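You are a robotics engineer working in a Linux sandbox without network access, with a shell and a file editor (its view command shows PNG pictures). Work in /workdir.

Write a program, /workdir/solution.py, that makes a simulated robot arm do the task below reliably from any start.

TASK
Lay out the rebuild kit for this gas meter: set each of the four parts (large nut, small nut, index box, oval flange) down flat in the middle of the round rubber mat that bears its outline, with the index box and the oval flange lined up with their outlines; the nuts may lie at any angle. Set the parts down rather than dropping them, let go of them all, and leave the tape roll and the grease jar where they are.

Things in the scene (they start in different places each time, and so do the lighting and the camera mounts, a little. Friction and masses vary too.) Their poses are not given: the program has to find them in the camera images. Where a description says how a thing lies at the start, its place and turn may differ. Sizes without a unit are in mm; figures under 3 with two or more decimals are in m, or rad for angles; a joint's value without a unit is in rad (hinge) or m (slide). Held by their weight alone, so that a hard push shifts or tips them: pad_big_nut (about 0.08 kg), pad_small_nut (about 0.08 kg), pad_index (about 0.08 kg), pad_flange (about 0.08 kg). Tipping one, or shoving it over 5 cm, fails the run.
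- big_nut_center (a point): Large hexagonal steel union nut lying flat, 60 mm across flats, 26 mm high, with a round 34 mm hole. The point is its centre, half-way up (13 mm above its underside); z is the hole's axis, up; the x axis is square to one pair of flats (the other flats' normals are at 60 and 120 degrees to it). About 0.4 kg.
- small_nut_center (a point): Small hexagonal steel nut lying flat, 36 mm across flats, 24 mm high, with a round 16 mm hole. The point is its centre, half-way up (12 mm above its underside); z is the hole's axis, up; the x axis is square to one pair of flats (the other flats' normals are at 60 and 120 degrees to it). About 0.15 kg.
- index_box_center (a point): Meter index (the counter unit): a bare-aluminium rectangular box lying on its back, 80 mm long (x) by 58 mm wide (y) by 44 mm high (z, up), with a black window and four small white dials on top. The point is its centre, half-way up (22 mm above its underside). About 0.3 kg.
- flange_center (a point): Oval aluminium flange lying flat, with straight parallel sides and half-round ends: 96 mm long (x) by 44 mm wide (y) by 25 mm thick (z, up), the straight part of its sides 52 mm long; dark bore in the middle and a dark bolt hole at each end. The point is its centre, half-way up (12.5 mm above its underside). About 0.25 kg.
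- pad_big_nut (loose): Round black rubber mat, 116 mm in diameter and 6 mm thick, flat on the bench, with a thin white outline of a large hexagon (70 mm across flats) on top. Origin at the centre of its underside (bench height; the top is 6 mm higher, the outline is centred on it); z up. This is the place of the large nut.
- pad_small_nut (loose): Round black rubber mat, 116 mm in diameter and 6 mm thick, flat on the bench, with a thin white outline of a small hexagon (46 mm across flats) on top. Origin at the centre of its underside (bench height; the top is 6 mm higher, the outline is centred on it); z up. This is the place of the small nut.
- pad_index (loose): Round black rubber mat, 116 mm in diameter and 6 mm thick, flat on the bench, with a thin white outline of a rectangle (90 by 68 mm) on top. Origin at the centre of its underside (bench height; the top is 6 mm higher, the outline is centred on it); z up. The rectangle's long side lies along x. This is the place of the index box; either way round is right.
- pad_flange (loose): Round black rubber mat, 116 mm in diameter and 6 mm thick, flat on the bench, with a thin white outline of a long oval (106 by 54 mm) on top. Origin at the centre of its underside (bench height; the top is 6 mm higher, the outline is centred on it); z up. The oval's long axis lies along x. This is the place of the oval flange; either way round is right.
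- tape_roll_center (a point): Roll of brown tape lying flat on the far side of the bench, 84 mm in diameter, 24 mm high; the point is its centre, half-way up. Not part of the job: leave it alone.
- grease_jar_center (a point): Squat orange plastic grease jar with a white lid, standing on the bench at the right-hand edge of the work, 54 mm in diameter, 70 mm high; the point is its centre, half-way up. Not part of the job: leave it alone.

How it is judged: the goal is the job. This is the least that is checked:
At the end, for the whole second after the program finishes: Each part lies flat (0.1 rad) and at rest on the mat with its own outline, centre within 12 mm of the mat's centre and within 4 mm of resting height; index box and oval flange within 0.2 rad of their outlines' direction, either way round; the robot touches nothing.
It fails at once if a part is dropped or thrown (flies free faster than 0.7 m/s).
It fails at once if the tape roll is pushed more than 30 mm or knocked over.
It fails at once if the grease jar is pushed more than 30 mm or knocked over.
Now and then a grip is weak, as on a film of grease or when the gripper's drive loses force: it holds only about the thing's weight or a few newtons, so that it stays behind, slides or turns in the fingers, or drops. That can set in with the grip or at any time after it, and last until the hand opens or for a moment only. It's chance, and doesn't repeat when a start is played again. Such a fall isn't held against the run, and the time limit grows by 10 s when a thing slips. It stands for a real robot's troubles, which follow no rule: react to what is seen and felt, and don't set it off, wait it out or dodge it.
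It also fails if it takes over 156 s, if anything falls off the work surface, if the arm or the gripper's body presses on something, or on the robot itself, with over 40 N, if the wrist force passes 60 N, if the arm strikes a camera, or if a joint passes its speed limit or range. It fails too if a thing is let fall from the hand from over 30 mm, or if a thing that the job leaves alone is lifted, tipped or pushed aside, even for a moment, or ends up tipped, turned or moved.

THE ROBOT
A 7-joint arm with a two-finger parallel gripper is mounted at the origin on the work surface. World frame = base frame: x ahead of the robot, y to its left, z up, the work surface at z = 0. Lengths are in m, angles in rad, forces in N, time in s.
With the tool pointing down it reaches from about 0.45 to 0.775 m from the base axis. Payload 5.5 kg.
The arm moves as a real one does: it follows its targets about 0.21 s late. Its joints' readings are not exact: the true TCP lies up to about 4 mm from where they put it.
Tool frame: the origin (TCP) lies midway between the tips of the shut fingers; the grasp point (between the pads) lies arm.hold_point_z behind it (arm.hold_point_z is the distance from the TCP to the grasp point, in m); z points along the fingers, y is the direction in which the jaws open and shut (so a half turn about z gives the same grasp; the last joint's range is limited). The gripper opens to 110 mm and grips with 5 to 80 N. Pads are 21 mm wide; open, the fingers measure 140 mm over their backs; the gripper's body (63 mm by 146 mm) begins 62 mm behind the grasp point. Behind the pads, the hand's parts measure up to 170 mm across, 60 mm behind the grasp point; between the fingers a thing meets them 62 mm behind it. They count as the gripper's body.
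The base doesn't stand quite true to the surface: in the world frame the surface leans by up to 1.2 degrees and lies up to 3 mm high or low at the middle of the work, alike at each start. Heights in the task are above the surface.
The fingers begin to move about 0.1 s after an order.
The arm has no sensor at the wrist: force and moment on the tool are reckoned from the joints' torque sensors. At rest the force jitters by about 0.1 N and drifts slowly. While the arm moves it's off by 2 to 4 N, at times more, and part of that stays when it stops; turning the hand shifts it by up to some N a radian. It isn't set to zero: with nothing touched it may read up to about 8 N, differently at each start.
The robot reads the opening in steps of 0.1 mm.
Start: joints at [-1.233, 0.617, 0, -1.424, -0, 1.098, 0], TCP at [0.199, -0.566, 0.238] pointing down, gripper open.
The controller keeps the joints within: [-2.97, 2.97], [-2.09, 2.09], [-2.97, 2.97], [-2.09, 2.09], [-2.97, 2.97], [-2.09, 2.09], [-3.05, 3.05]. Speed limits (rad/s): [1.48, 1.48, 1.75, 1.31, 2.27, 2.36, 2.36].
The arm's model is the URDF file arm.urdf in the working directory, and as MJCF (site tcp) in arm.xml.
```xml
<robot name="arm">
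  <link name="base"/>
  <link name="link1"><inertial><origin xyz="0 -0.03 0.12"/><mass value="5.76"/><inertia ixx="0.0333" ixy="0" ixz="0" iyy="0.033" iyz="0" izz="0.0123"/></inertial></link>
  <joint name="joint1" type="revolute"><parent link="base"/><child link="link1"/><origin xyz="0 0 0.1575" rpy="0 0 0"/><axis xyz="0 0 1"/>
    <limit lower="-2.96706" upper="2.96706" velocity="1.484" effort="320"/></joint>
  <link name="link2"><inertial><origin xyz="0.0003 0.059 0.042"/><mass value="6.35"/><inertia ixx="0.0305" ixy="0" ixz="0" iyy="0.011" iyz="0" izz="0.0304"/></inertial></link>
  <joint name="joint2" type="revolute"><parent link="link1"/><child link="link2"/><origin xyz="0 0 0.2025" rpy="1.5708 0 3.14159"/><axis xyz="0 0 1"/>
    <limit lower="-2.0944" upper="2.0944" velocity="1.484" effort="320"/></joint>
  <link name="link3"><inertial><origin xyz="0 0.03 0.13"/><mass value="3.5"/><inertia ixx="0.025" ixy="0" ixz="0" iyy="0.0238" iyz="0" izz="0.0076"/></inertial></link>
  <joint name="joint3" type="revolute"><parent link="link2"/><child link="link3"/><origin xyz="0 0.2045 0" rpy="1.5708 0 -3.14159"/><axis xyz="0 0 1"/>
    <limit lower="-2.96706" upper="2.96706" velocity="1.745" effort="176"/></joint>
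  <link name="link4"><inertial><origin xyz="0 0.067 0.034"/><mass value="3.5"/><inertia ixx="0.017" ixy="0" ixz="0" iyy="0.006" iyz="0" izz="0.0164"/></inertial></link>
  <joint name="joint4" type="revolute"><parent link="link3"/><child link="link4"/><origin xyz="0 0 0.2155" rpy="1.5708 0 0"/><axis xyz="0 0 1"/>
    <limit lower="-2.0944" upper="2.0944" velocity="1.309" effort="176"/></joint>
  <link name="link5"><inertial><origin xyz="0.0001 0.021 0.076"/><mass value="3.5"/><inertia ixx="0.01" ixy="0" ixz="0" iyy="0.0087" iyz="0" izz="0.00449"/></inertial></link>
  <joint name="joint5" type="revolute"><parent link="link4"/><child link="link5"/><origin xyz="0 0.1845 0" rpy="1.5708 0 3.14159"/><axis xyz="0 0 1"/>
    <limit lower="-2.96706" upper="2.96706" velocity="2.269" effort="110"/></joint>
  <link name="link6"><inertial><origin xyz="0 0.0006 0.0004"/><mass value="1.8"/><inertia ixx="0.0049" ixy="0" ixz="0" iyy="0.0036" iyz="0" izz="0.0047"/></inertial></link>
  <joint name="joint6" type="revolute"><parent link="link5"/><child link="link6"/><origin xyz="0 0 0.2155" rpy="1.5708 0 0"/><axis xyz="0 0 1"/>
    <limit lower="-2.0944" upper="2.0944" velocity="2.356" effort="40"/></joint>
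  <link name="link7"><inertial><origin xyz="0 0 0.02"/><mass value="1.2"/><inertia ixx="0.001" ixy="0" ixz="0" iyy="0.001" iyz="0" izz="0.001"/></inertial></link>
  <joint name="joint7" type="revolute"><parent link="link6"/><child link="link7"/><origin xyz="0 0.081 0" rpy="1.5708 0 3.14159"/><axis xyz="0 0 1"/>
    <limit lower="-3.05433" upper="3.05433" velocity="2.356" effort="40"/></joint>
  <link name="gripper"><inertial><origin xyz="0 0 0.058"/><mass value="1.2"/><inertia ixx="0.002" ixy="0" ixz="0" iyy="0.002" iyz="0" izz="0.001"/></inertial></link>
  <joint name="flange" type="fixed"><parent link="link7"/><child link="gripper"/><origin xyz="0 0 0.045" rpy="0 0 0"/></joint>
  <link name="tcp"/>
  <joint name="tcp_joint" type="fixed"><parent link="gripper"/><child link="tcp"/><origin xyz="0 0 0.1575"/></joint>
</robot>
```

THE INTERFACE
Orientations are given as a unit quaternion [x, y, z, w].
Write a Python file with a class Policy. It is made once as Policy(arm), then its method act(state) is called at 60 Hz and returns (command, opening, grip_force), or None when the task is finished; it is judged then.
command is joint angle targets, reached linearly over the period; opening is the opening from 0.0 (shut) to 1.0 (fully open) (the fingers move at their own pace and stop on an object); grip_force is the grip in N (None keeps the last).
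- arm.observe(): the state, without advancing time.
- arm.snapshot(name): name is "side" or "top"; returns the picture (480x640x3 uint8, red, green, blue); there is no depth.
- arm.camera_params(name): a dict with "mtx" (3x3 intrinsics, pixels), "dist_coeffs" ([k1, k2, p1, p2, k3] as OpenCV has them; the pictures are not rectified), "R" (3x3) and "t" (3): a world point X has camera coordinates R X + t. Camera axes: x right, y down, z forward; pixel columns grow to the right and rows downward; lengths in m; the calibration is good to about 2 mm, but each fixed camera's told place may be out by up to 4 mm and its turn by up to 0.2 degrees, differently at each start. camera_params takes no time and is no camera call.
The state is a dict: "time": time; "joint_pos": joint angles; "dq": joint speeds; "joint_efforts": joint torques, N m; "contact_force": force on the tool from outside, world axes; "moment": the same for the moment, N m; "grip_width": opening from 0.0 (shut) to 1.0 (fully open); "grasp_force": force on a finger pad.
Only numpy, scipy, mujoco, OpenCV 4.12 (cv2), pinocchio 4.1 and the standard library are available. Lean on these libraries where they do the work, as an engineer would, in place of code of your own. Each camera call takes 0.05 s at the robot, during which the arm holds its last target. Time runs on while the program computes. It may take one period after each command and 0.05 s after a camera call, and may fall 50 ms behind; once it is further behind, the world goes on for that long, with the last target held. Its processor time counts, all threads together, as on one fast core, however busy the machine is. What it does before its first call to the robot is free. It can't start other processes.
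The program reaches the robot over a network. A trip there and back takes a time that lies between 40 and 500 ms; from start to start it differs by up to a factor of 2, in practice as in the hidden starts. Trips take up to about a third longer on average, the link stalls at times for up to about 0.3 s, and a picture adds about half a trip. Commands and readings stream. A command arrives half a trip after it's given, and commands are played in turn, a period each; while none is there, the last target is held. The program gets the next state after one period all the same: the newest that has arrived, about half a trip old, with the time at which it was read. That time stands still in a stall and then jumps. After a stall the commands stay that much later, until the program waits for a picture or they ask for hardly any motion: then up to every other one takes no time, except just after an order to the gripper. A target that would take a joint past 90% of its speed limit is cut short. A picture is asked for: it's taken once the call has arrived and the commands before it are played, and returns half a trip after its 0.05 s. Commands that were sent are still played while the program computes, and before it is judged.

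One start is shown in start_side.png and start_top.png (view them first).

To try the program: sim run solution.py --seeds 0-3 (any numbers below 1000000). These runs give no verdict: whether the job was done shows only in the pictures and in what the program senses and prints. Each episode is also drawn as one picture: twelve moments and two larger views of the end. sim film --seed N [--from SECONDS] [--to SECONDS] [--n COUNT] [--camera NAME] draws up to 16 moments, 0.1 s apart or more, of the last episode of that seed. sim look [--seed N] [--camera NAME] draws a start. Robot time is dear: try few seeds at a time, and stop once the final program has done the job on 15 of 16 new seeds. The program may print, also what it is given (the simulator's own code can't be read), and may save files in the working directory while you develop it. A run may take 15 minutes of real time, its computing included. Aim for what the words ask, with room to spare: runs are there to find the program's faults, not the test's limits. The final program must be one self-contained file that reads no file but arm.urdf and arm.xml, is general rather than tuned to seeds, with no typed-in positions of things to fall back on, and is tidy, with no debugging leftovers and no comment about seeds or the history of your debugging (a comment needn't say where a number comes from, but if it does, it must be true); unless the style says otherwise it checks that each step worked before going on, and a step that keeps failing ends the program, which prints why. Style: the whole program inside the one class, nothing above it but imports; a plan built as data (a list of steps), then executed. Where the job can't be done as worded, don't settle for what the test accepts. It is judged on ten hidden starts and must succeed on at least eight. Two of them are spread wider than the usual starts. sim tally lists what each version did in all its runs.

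View /workdir/start_side.png

View /workdir/start_top.png

```bash
cd /workdir; ls -la; cat arm.xml; sim --help; nproc
```

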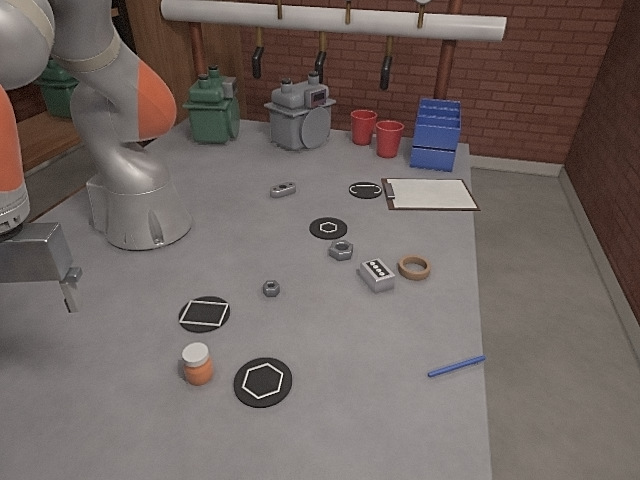

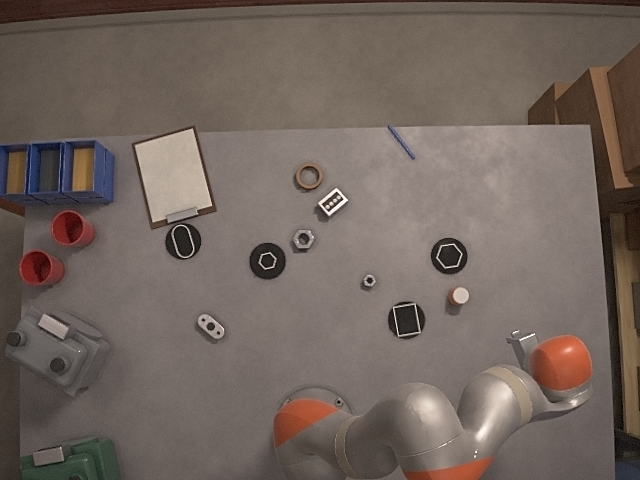

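```text
total 828
drwxr-xr-x  3 agent agent   4096 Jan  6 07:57 .
drwxr-xr-x 23 root  root    4096 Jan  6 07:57 ..
-rw-r--r--  1 agent agent   3287 Jan  1  1970 arm.urdf
-rw-r--r--  1 agent agent   2241 Jan  1  1970 arm.xml
drwxr-xr-x  2 agent agent   4096 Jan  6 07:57 pics
-rw-r--r--  1 agent agent 425524 Jan  1  1970 start_side.png
-rw-r--r--  1 agent agent 398536 Jan  1  1970 start_top.png
<mujoco model="arm">
  <compiler angle="radian" eulerseq="XYZ"/>
  <worldbody>
    <body name="link1" pos="0 0 0.1575" euler="0 0 0">
      <joint name="joint1" axis="0 0 1" range="-2.96706 2.96706" armature="6.61"/>
      <inertial pos="0 -0.03 0.12" mass="5.76" fullinertia="0.0333 0.033 0.0123 0 0 0"/>
      <body name="link2" pos="0 0 0.2025" euler="1.5708 0 3.14159">
        <joint name="joint2" axis="0 0 1" range="-2.0944 2.0944" armature="6.61"/>
        <inertial pos="0.0003 0.059 0.042" mass="6.35" fullinertia="0.0305 0.011 0.0304 0 0 0"/>
        <body name="link3" pos="0 0.2045 0" euler="1.5708 0 -3.14159">
          <joint name="joint3" axis="0 0 1" range="-2.96706 2.96706" armature="3.13"/>
          <inertial pos="0 0.03 0.13" mass="3.5" fullinertia="0.025 0.0238 0.0076 0 0 0"/>
          <body name="link4" pos="0 0 0.2155" euler="1.5708 0 0">
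            <joint name="joint4" axis="0 0 1" range="-2.0944 2.0944" armature="3.13"/>
            <inertial pos="0 0.067 0.034" mass="3.5" fullinertia="0.017 0.006 0.0164 0 0 0"/>
            <body name="link5" pos="0 0.1845 0" euler="1.5708 0 3.14159">
              <joint name="joint5" axis="0 0 1" range="-2.96706 2.96706" armature="1.76"/>
              <inertial pos="0.0001 0.021 0.076" mass="3.5" fullinertia="0.01 0.0087 0.00449 0 0 0"/>
              <body name="link6" pos="0 0 0.2155" euler="1.5708 0 0">
                <joint name="joint6" axis="0 0 1" range="-2.0944 2.0944" armature="0.514"/>
                <inertial pos="0 0.0006 0.0004" mass="1.8" fullinertia="0.0049 0.0036 0.0047 0 0 0"/>
                <body name="link7" pos="0 0.081 0" euler="1.5708 0 3.14159">
                  <joint name="joint7" axis="0 0 1" range="-3.05433 3.05433" armature="0.504"/>
                  <inertial pos="0 0 0.02" mass="1.2" fullinertia="0.001 0.001 0.001 0 0 0"/>
                  <body name="gripper" pos="0 0 0.045" euler="0 0 0">
                    <inertial pos="0 0 0.058" mass="1.2" diaginertia="0.002 0.002 0.001"/>
                    <site name="tcp" pos="0 0 0.1575"/>
                  </body>
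                </body>
              </body>
            </body>
          </body>
        </body>
      </body>
    </body>
  </worldbody>
</mujoco>usage: sim [-h] {run,look,film,tally} ...

positional arguments:
  {run,look,film,tally}

options:
  -h, --help            show this help message and exit
4
```

```bash
cd /workdir; sim run --help; sim look --help; sim film --help; sim tally; for s in 1 2; do sim look --seed $s; done; ls pics
```

```text
usage: sim run [-h] [--seeds SEEDS] [--film] program

positional arguments:
  program

options:
  -h, --help     show this help message and exit
  --seeds SEEDS
  --film
usage: sim look [-h] [--seed SEED] [--camera CAMERA]

options:
  -h, --help       show this help message and exit
  --seed SEED
  --camera CAMERA
usage: sim film [-h] [--seed SEED] [--from START] [--to STOP] [--n N]
                [--camera CAMERA]

options:
  -h, --help       show this help message and exit
  --seed SEED
  --from START
  --to STOP
  --n N
  --camera CAMERA
no runs yet
picture: /workdir/pics/look_1.png
picture: /workdir/pics/look_2.png
look_1.png
look_2.png
```

View /workdir/pics/look_1.png

View /workdir/pics/look_2.png

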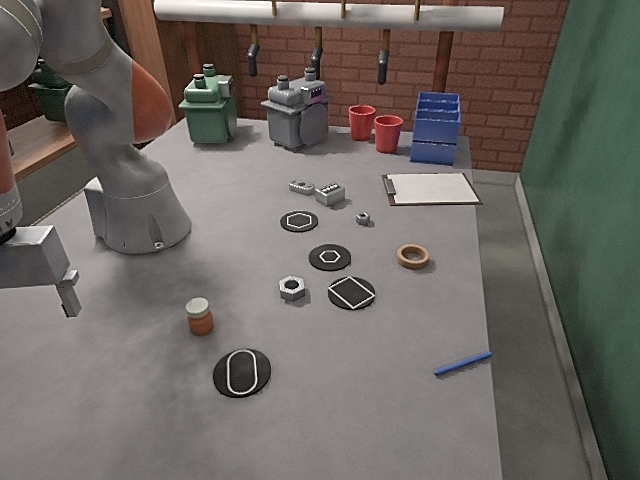

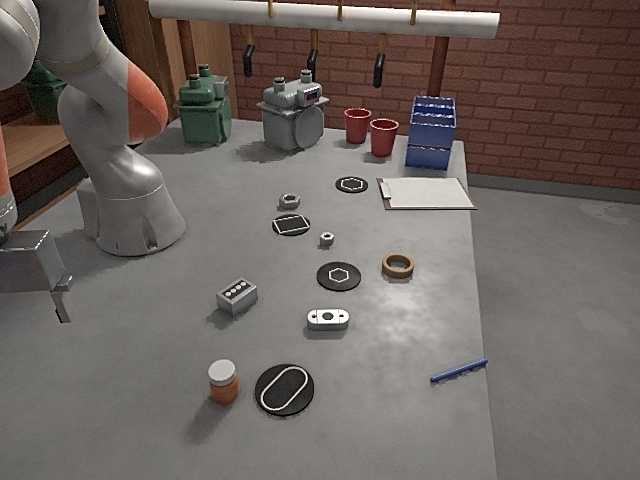

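```bash
cd /workdir; mkdir -p data; cat > cap.py <<'E'
import numpy as np, pickle, glob, time
class Policy:
    def __init__(s, arm):
        s.arm=arm
        d={}
        for c in('top','side'):
            d[c+'_p']=arm.camera_params(c)
            d[c]=[arm.snapshot(c) for _ in range(2)]
            print(c,arm.observe()['time'])
        d['s']=arm.observe()
        n=len(glob.glob('data/c*.pkl'))
        if n==0: print(d['s'],d['top_p'],d['side_p'],arm.hold_point_z,[a for a in dir(arm) if a[0]!='_'])
        pickle.dump(d,open('data/c%d_%d.pkl'%(n,time.time_ns()%100000),'wb'))
    def act(s,st): return None
E
time sim run cap.py --seeds 0-7; ls data pics
```

```text
seed 0: ran (1.89 s)
  peaks (forces smoothed over 0.04 s; joint_speed as a share of its limit): {'wrist_N': 0.03, 'joint_speed': 0.0}
  printed:
    top 0.2417
    side 0.5667
seed 1: ran (1.97 s)
  peaks (forces smoothed over 0.04 s; joint_speed as a share of its limit): {'wrist_N': 0.03, 'joint_speed': 0.0}
  printed:
    top 0.3
    side 0.6417
seed 2: ran (2.1 s)
  peaks (forces smoothed over 0.04 s; joint_speed as a share of its limit): {'wrist_N': 0.03, 'joint_speed': 0.0}
  printed:
    top 0.3917
    side 0.7583
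    {'time': 0.7583, 'joint_pos': array([-1.23299191e+00,  6.17273746e-01, -2.73044872e-05, -1.42437902e+00,
            1.93327010e-06,  1.09829352e+00,  1.53646591e-05]), 'dq': array([ 5.21882529e-04,  1.31633535e-04, -2.12819099e-04,  1.00443928e-03,
           -4.11132050e-05,  3.61950328e-04, -3.30704147e-05]), 'joint_efforts': array([-1.40352698e-02, -6.27704825e+01, -3.02897844e-01,  2.64179416e+01,
           -2.95580101e-01, -1.76099096e-02, -1.79806480e-02]), 'contact_force': array([-0.17826956, -0.484386  , -4.75631852]), 'moment': array([-0.06966149,  0.34992176, -0.02686218]), 'grasp_force': 0.0, 'grip_width': 0.9995837104072399} {'mtx': array([[585.75713892,   0.        , 311.99435822],
           [  0.        , 585.75713892, 243.43614261],
           [  0.        ,   0.        ,   1.        ]]), 'dist_coeffs': array([-0.13349666,  0.        ,  0.        ,  0.        ,  0.        ]), 'R': array([[ 0.00265645, -0.99955803, -0.02960891],
           [-0.99029446,  0.00148495, -0.13897722],
           [ 0.13895977,  0.02969073, -0.98985284]]), 't': array([-0.004295  ,  0.54588772,  1.77112357])} {'mtx': array([[439.82593466,   0.        , 324.61336126],
           [  0.        , 439.82593466, 239.67171887],
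           [  0.        ,   0.        ,   1.        ]]), 'dist_coeffs': array([0.03077559, 0.        , 0.        , 0.        , 0.        ]), 'R': array([[ 0.97754247,  0.20938331,  0.02386089],
           [ 0.13863183, -0.55365292, -0.82112707],
           [-0.15871965,  0.80599446, -0.57024643]]), 't': array([-0.53936253, -0.02450569,  1.29145922])} 0.0125 ['Unreachable', 'camera_params', 'hold_point_z', 'observe', 'snapshot']
seed 3: ran (1.79 s)
  peaks (forces smoothed over 0.04 s; joint_speed as a share of its limit): {'wrist_N': 0.03, 'joint_speed': 0.0}
  printed:
    top 0.2333
    side 0.475
seed 4: ran (1.8 s)
  peaks (forces smoothed over 0.04 s; joint_speed as a share of its limit): {'wrist_N': 0.03, 'joint_speed': 0.0}
  printed:
    top 0.2333
    side 0.4667
seed 5: ran (2.05 s)
  peaks (forces smoothed over 0.04 s; joint_speed as a share of its limit): {'wrist_N': 0.03, 'joint_speed': 0.0}
  printed:
    top 0.45
    side 0.725
seed 6: ran (1.9 s)
  peaks (forces smoothed over 0.04 s; joint_speed as a share of its limit): {'wrist_N': 0.03, 'joint_speed': 0.0}
  printed:
    top 0.2667
    side 0.5667
seed 7: ran (2.02 s)
  peaks (forces smoothed over 0.04 s; joint_speed as a share of its limit): {'wrist_N': 0.03, 'joint_speed': 0.0}
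  printed:
    top 0.3167
    side 0.6833
8 run
data:
c0_87757.pkl
c1_1386.pkl
c2_97406.pkl
c3_61345.pkl
c4_36867.pkl
c5_35442.pkl
c6_10980.pkl
c6_42090.pkl

pics:
look_1.png
look_2.png

real	0m8.576s
user	0m0.030s
sys	0m0.000s
```

```bash
cd /workdir; cat > viz.py <<'E'
import numpy as np,cv2,pickle,glob
def rect(img,p,z=0.0,res=0.001,x0=.25,x1=.95,y0=-.6,y1=.6):
    xs=np.arange(x1,x0,-res);ys=np.arange(y1,y0,-res)
    X,Y=np.meshgrid(xs,ys,indexing='ij')
    P=np.stack([X,Y,X*0+z],-1)@p['R'].T+p['t']
    u=P[...,:2]/P[...,2:];u=u*(1+p['dist_coeffs'][0]*(u**2).sum(-1,keepdims=True))
    u=(u*p['mtx'][0,0]+p['mtx'][:2,2]).astype('f4')
    return cv2.remap(img,u[...,0],u[...,1],cv2.INTER_CUBIC)
if __name__=='__main__':
    o=[]
    for f in sorted(glob.glob('data/c*.pkl')):
        d=pickle.load(open(f,'rb'))
        for c in('top','side'):
            p=d[c+'_p'];print(c,(-p['R'].T@p['t']).round(3),p['mtx'][0,0].round(1),p['dist_coeffs'].round(3),(d[c][0].astype(float)-d[c][1]).std().round(2))
        o.append(rect(np.mean(d['top'],0).astype('u1'),d['top_p'],res=.00125))
    cv2.imwrite('pics/a.png',np.vstack([np.hstack(o[i:i+2]) for i in (0,2)])[...,::-1])
    cv2.imwrite('pics/b.png',np.vstack([np.hstack(o[i:i+2]) for i in (4,6)])[...,::-1])
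E
python3 viz.py
```

View /workdir/pics/a.png

View /workdir/pics/b.png

```text
top [ 0.294 -0.058  1.829] 585.8 [-0.133  0.     0.     0.     0.   ] 2.86
side [ 0.736 -0.942  0.729] 439.8 [0.031 0.    0.    0.    0.   ] 3.78
top [ 0.298 -0.03   1.83 ] 585.8 [-0.133  0.     0.     0.     0.   ] 2.91
side [ 0.751 -0.951  0.721] 439.8 [0.031 0.    0.    0.    0.   ] 3.62
top [ 0.324 -0.062  1.862] 585.8 [-0.133  0.     0.     0.     0.   ] 3.16
side [ 0.752 -0.94   0.718] 439.8 [0.031 0.    0.    0.    0.   ] 3.91
top [ 0.297 -0.05   1.846] 585.8 [-0.133  0.     0.     0.     0.   ] 2.93
side [ 0.735 -0.949  0.726] 439.8 [0.031 0.    0.    0.    0.   ] 3.86
top [ 0.315 -0.059  1.855] 585.8 [-0.133  0.     0.     0.     0.   ] 2.81
side [ 0.728 -0.939  0.72 ] 439.8 [0.031 0.    0.    0.    0.   ] 3.58
top [ 0.284 -0.05   1.838] 585.8 [-0.133  0.     0.     0.     0.   ] 2.92
side [ 0.728 -0.956  0.718] 439.8 [0.031 0.    0.    0.    0.   ] 3.78
top [ 0.294 -0.046  1.827] 585.8 [-0.133  0.     0.     0.     0.   ] 2.93
side [ 0.737 -0.927  0.711] 439.8 [0.031 0.    0.    0.    0.   ] 3.63
top [ 0.301 -0.051  1.862] 585.8 [-0.133  0.     0.     0.     0.   ] 2.88
side [ 0.742 -0.952  0.739] 439.8 [0.031 0.    0.    0.    0.   ] 3.77
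```

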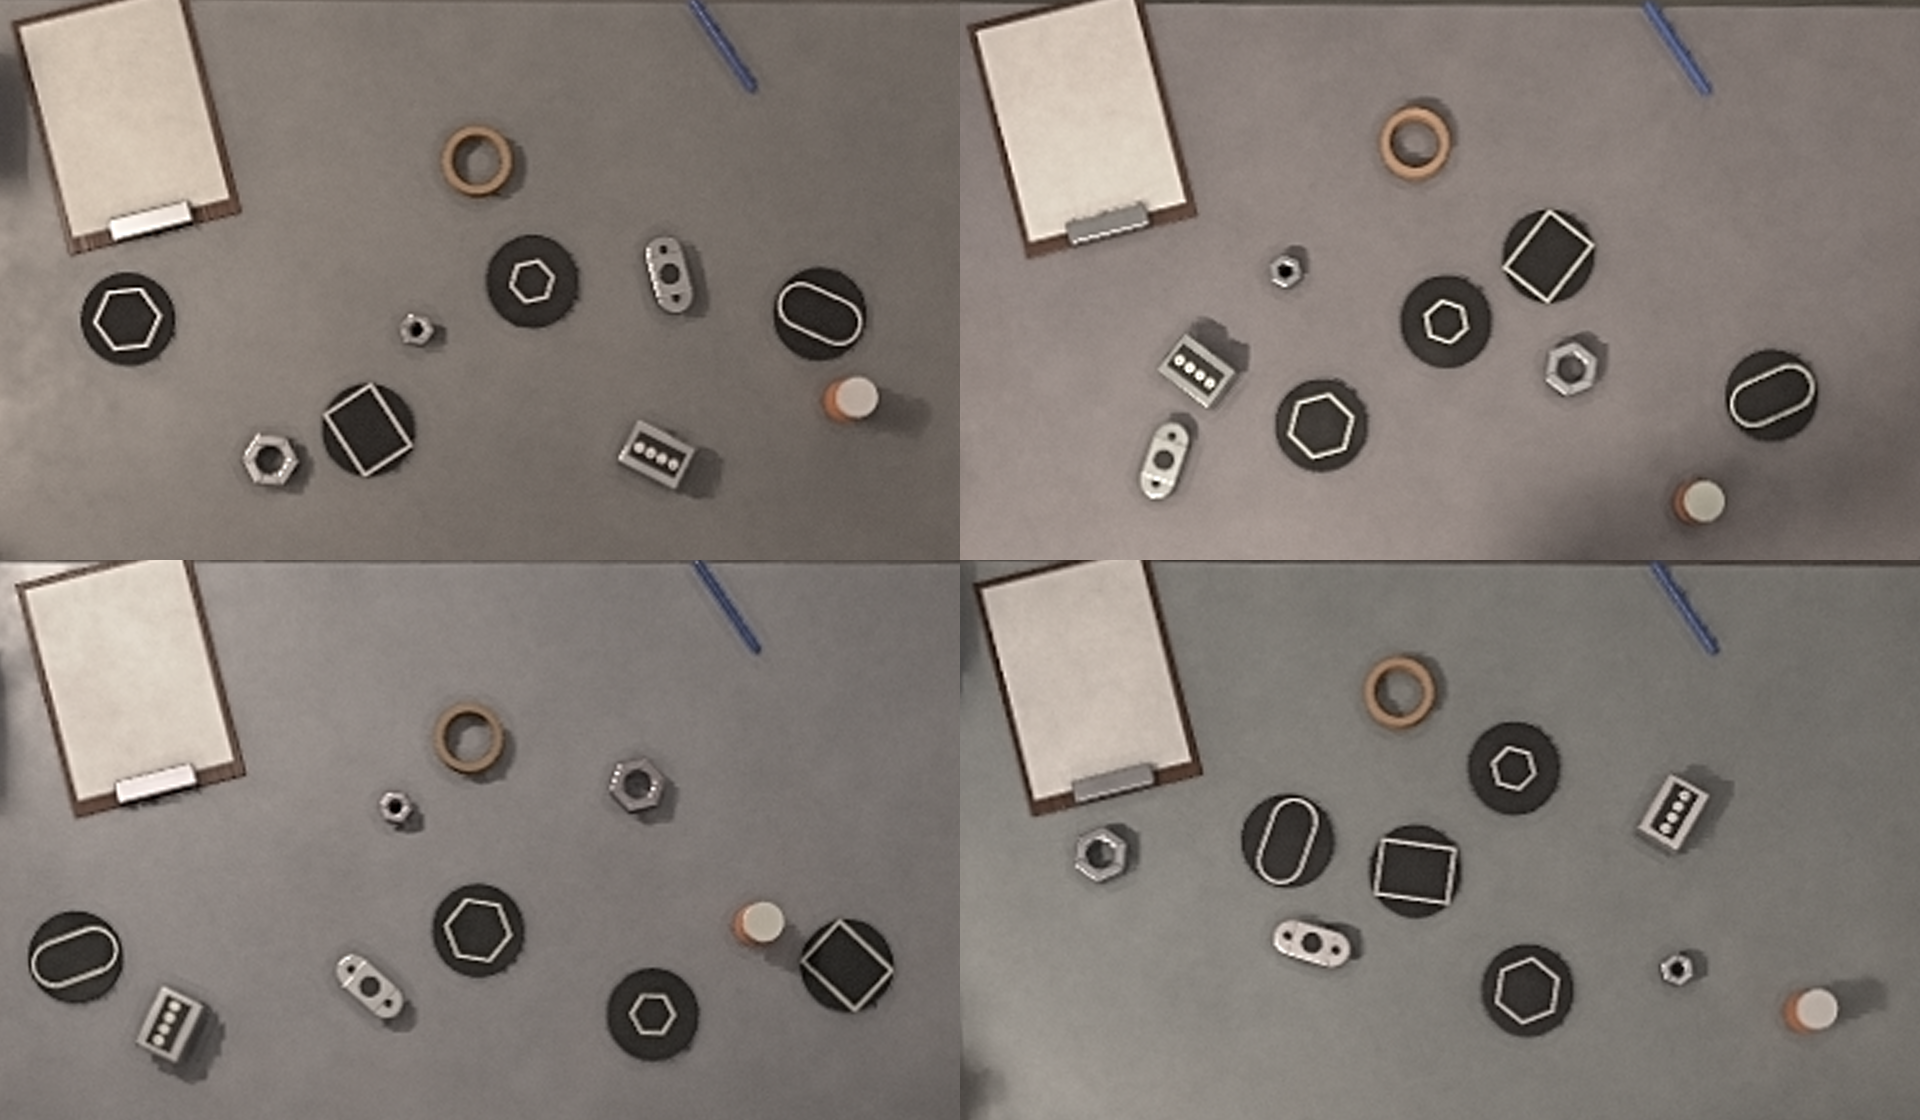

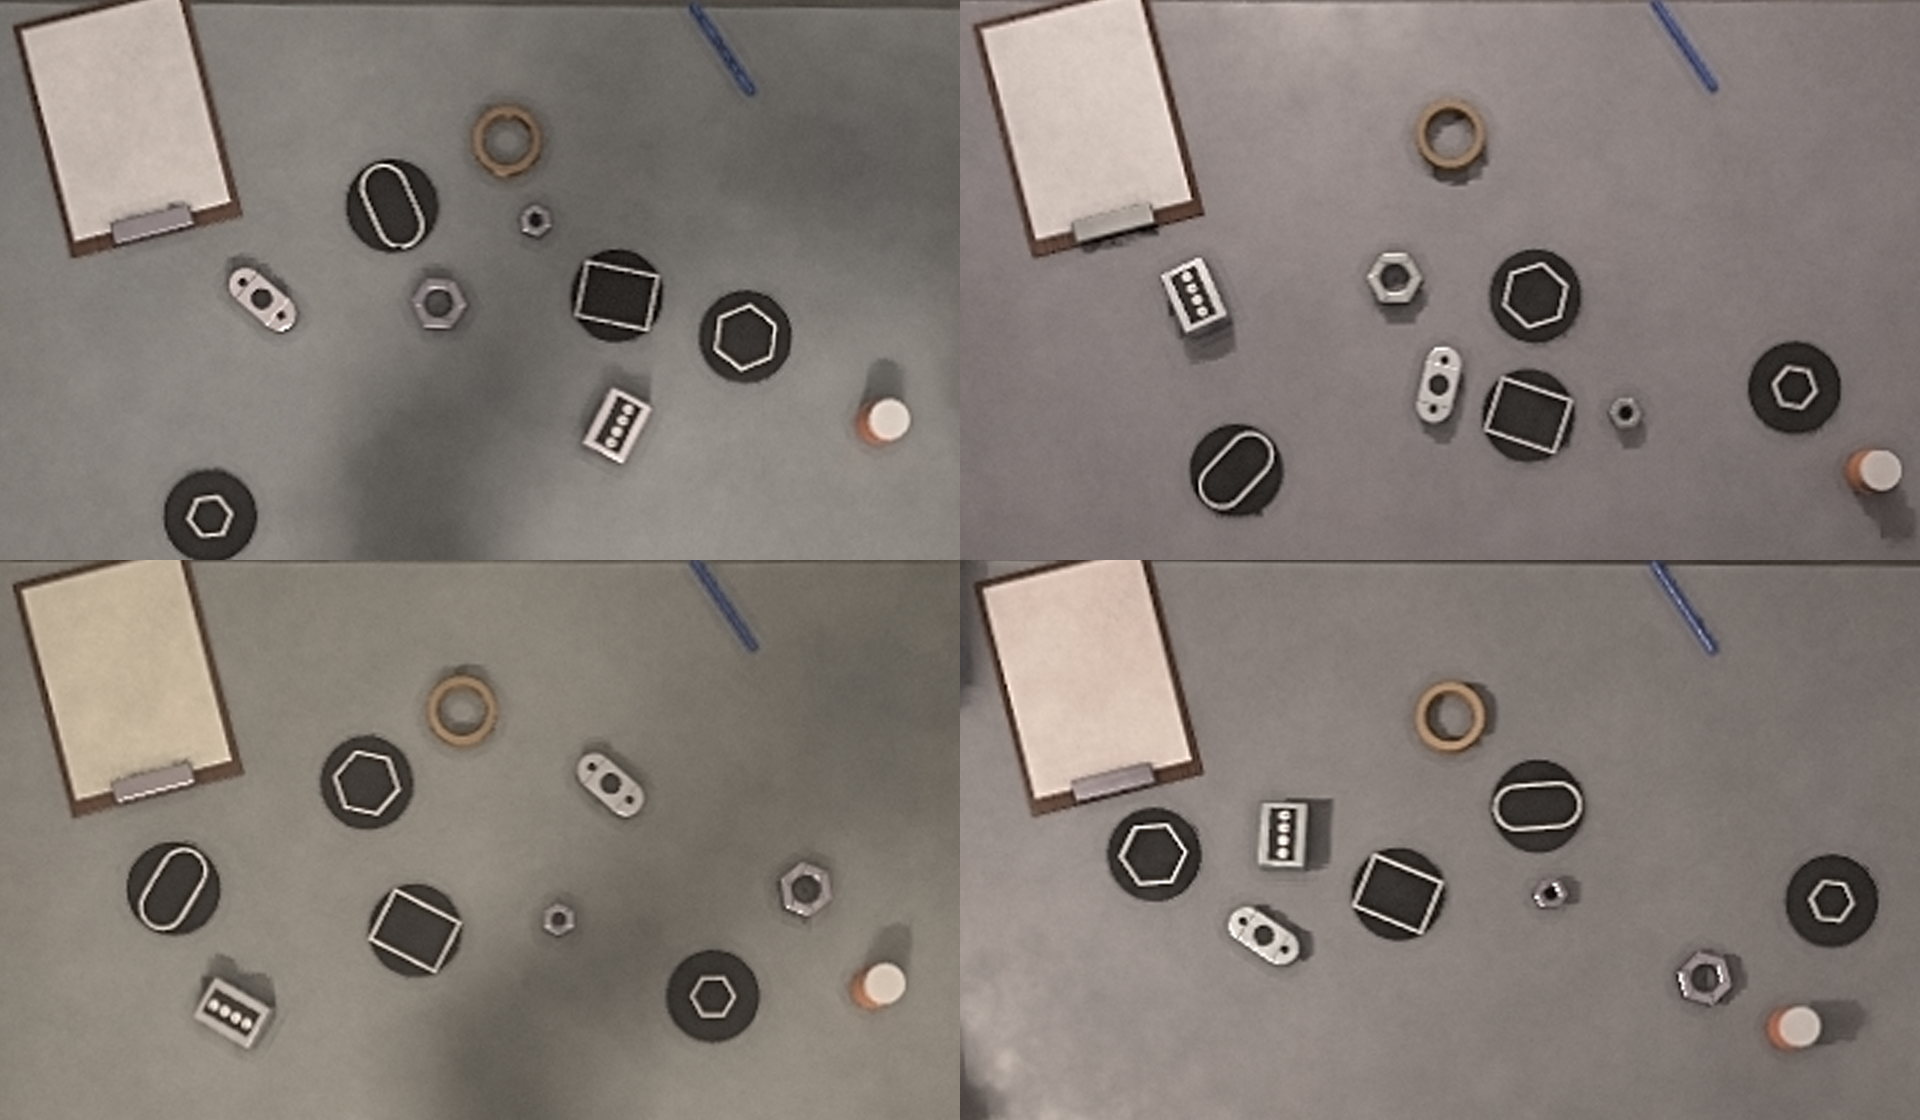

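```bash
cd /workdir; cat > viz2.py <<'E'
from viz import *
pos=[[(415,329),(270,459),(668,275),(656,455)],[(325,271),(610,368),(204,461),(237,371)],[(395,247),(636,225),(370,427),(171,463)],[(716,409),(140,294),(351,383),(713,252)],
[(535,220),(438,302),(263,299),(617,425)],[(665,412),(434,278),(478,385),(233,296)],[(559,358),(805,328),(611,224),(234,452)],[(590,333),(744,417),(303,375),(323,275)]]
rows=[]
for f,ps in zip(sorted(glob.glob('data/c*.pkl')),pos):
    d=pickle.load(open(f,'rb'));r=[]
    for (u,v) in ps:
        P=np.array([.95-v*.00125,.6-u*.00125,0]);p=d['top_p'];C=-p['R'].T@p['t'];P=P+(C-P)*.025/C[2]
        w=.04 if len(r)<2 else .06
        for c in('top','side'):
            r.append(rect(np.mean(d[c],0).astype('u1'),d[c+'_p'],.025,w/90,P[0]-w,P[0]+w,P[1]-w,P[1]+w)[:180,:180])
    rows.append(np.hstack(r))
cv2.imwrite('pics/a.png',np.vstack(rows)[...,::-1])
im=cv2.imread('pics/look_1.png')[180:340,0:130];im2=cv2.imread('start_top.png')[290:450,480:610]
cv2.imwrite('pics/b.png',cv2.resize(np.hstack([im,im2]),None,fx=5,fy=5,interpolation=cv2.INTER_CUBIC))
E
python3 viz2.py
```

View /workdir/pics/a.png

View /workdir/pics/b.png

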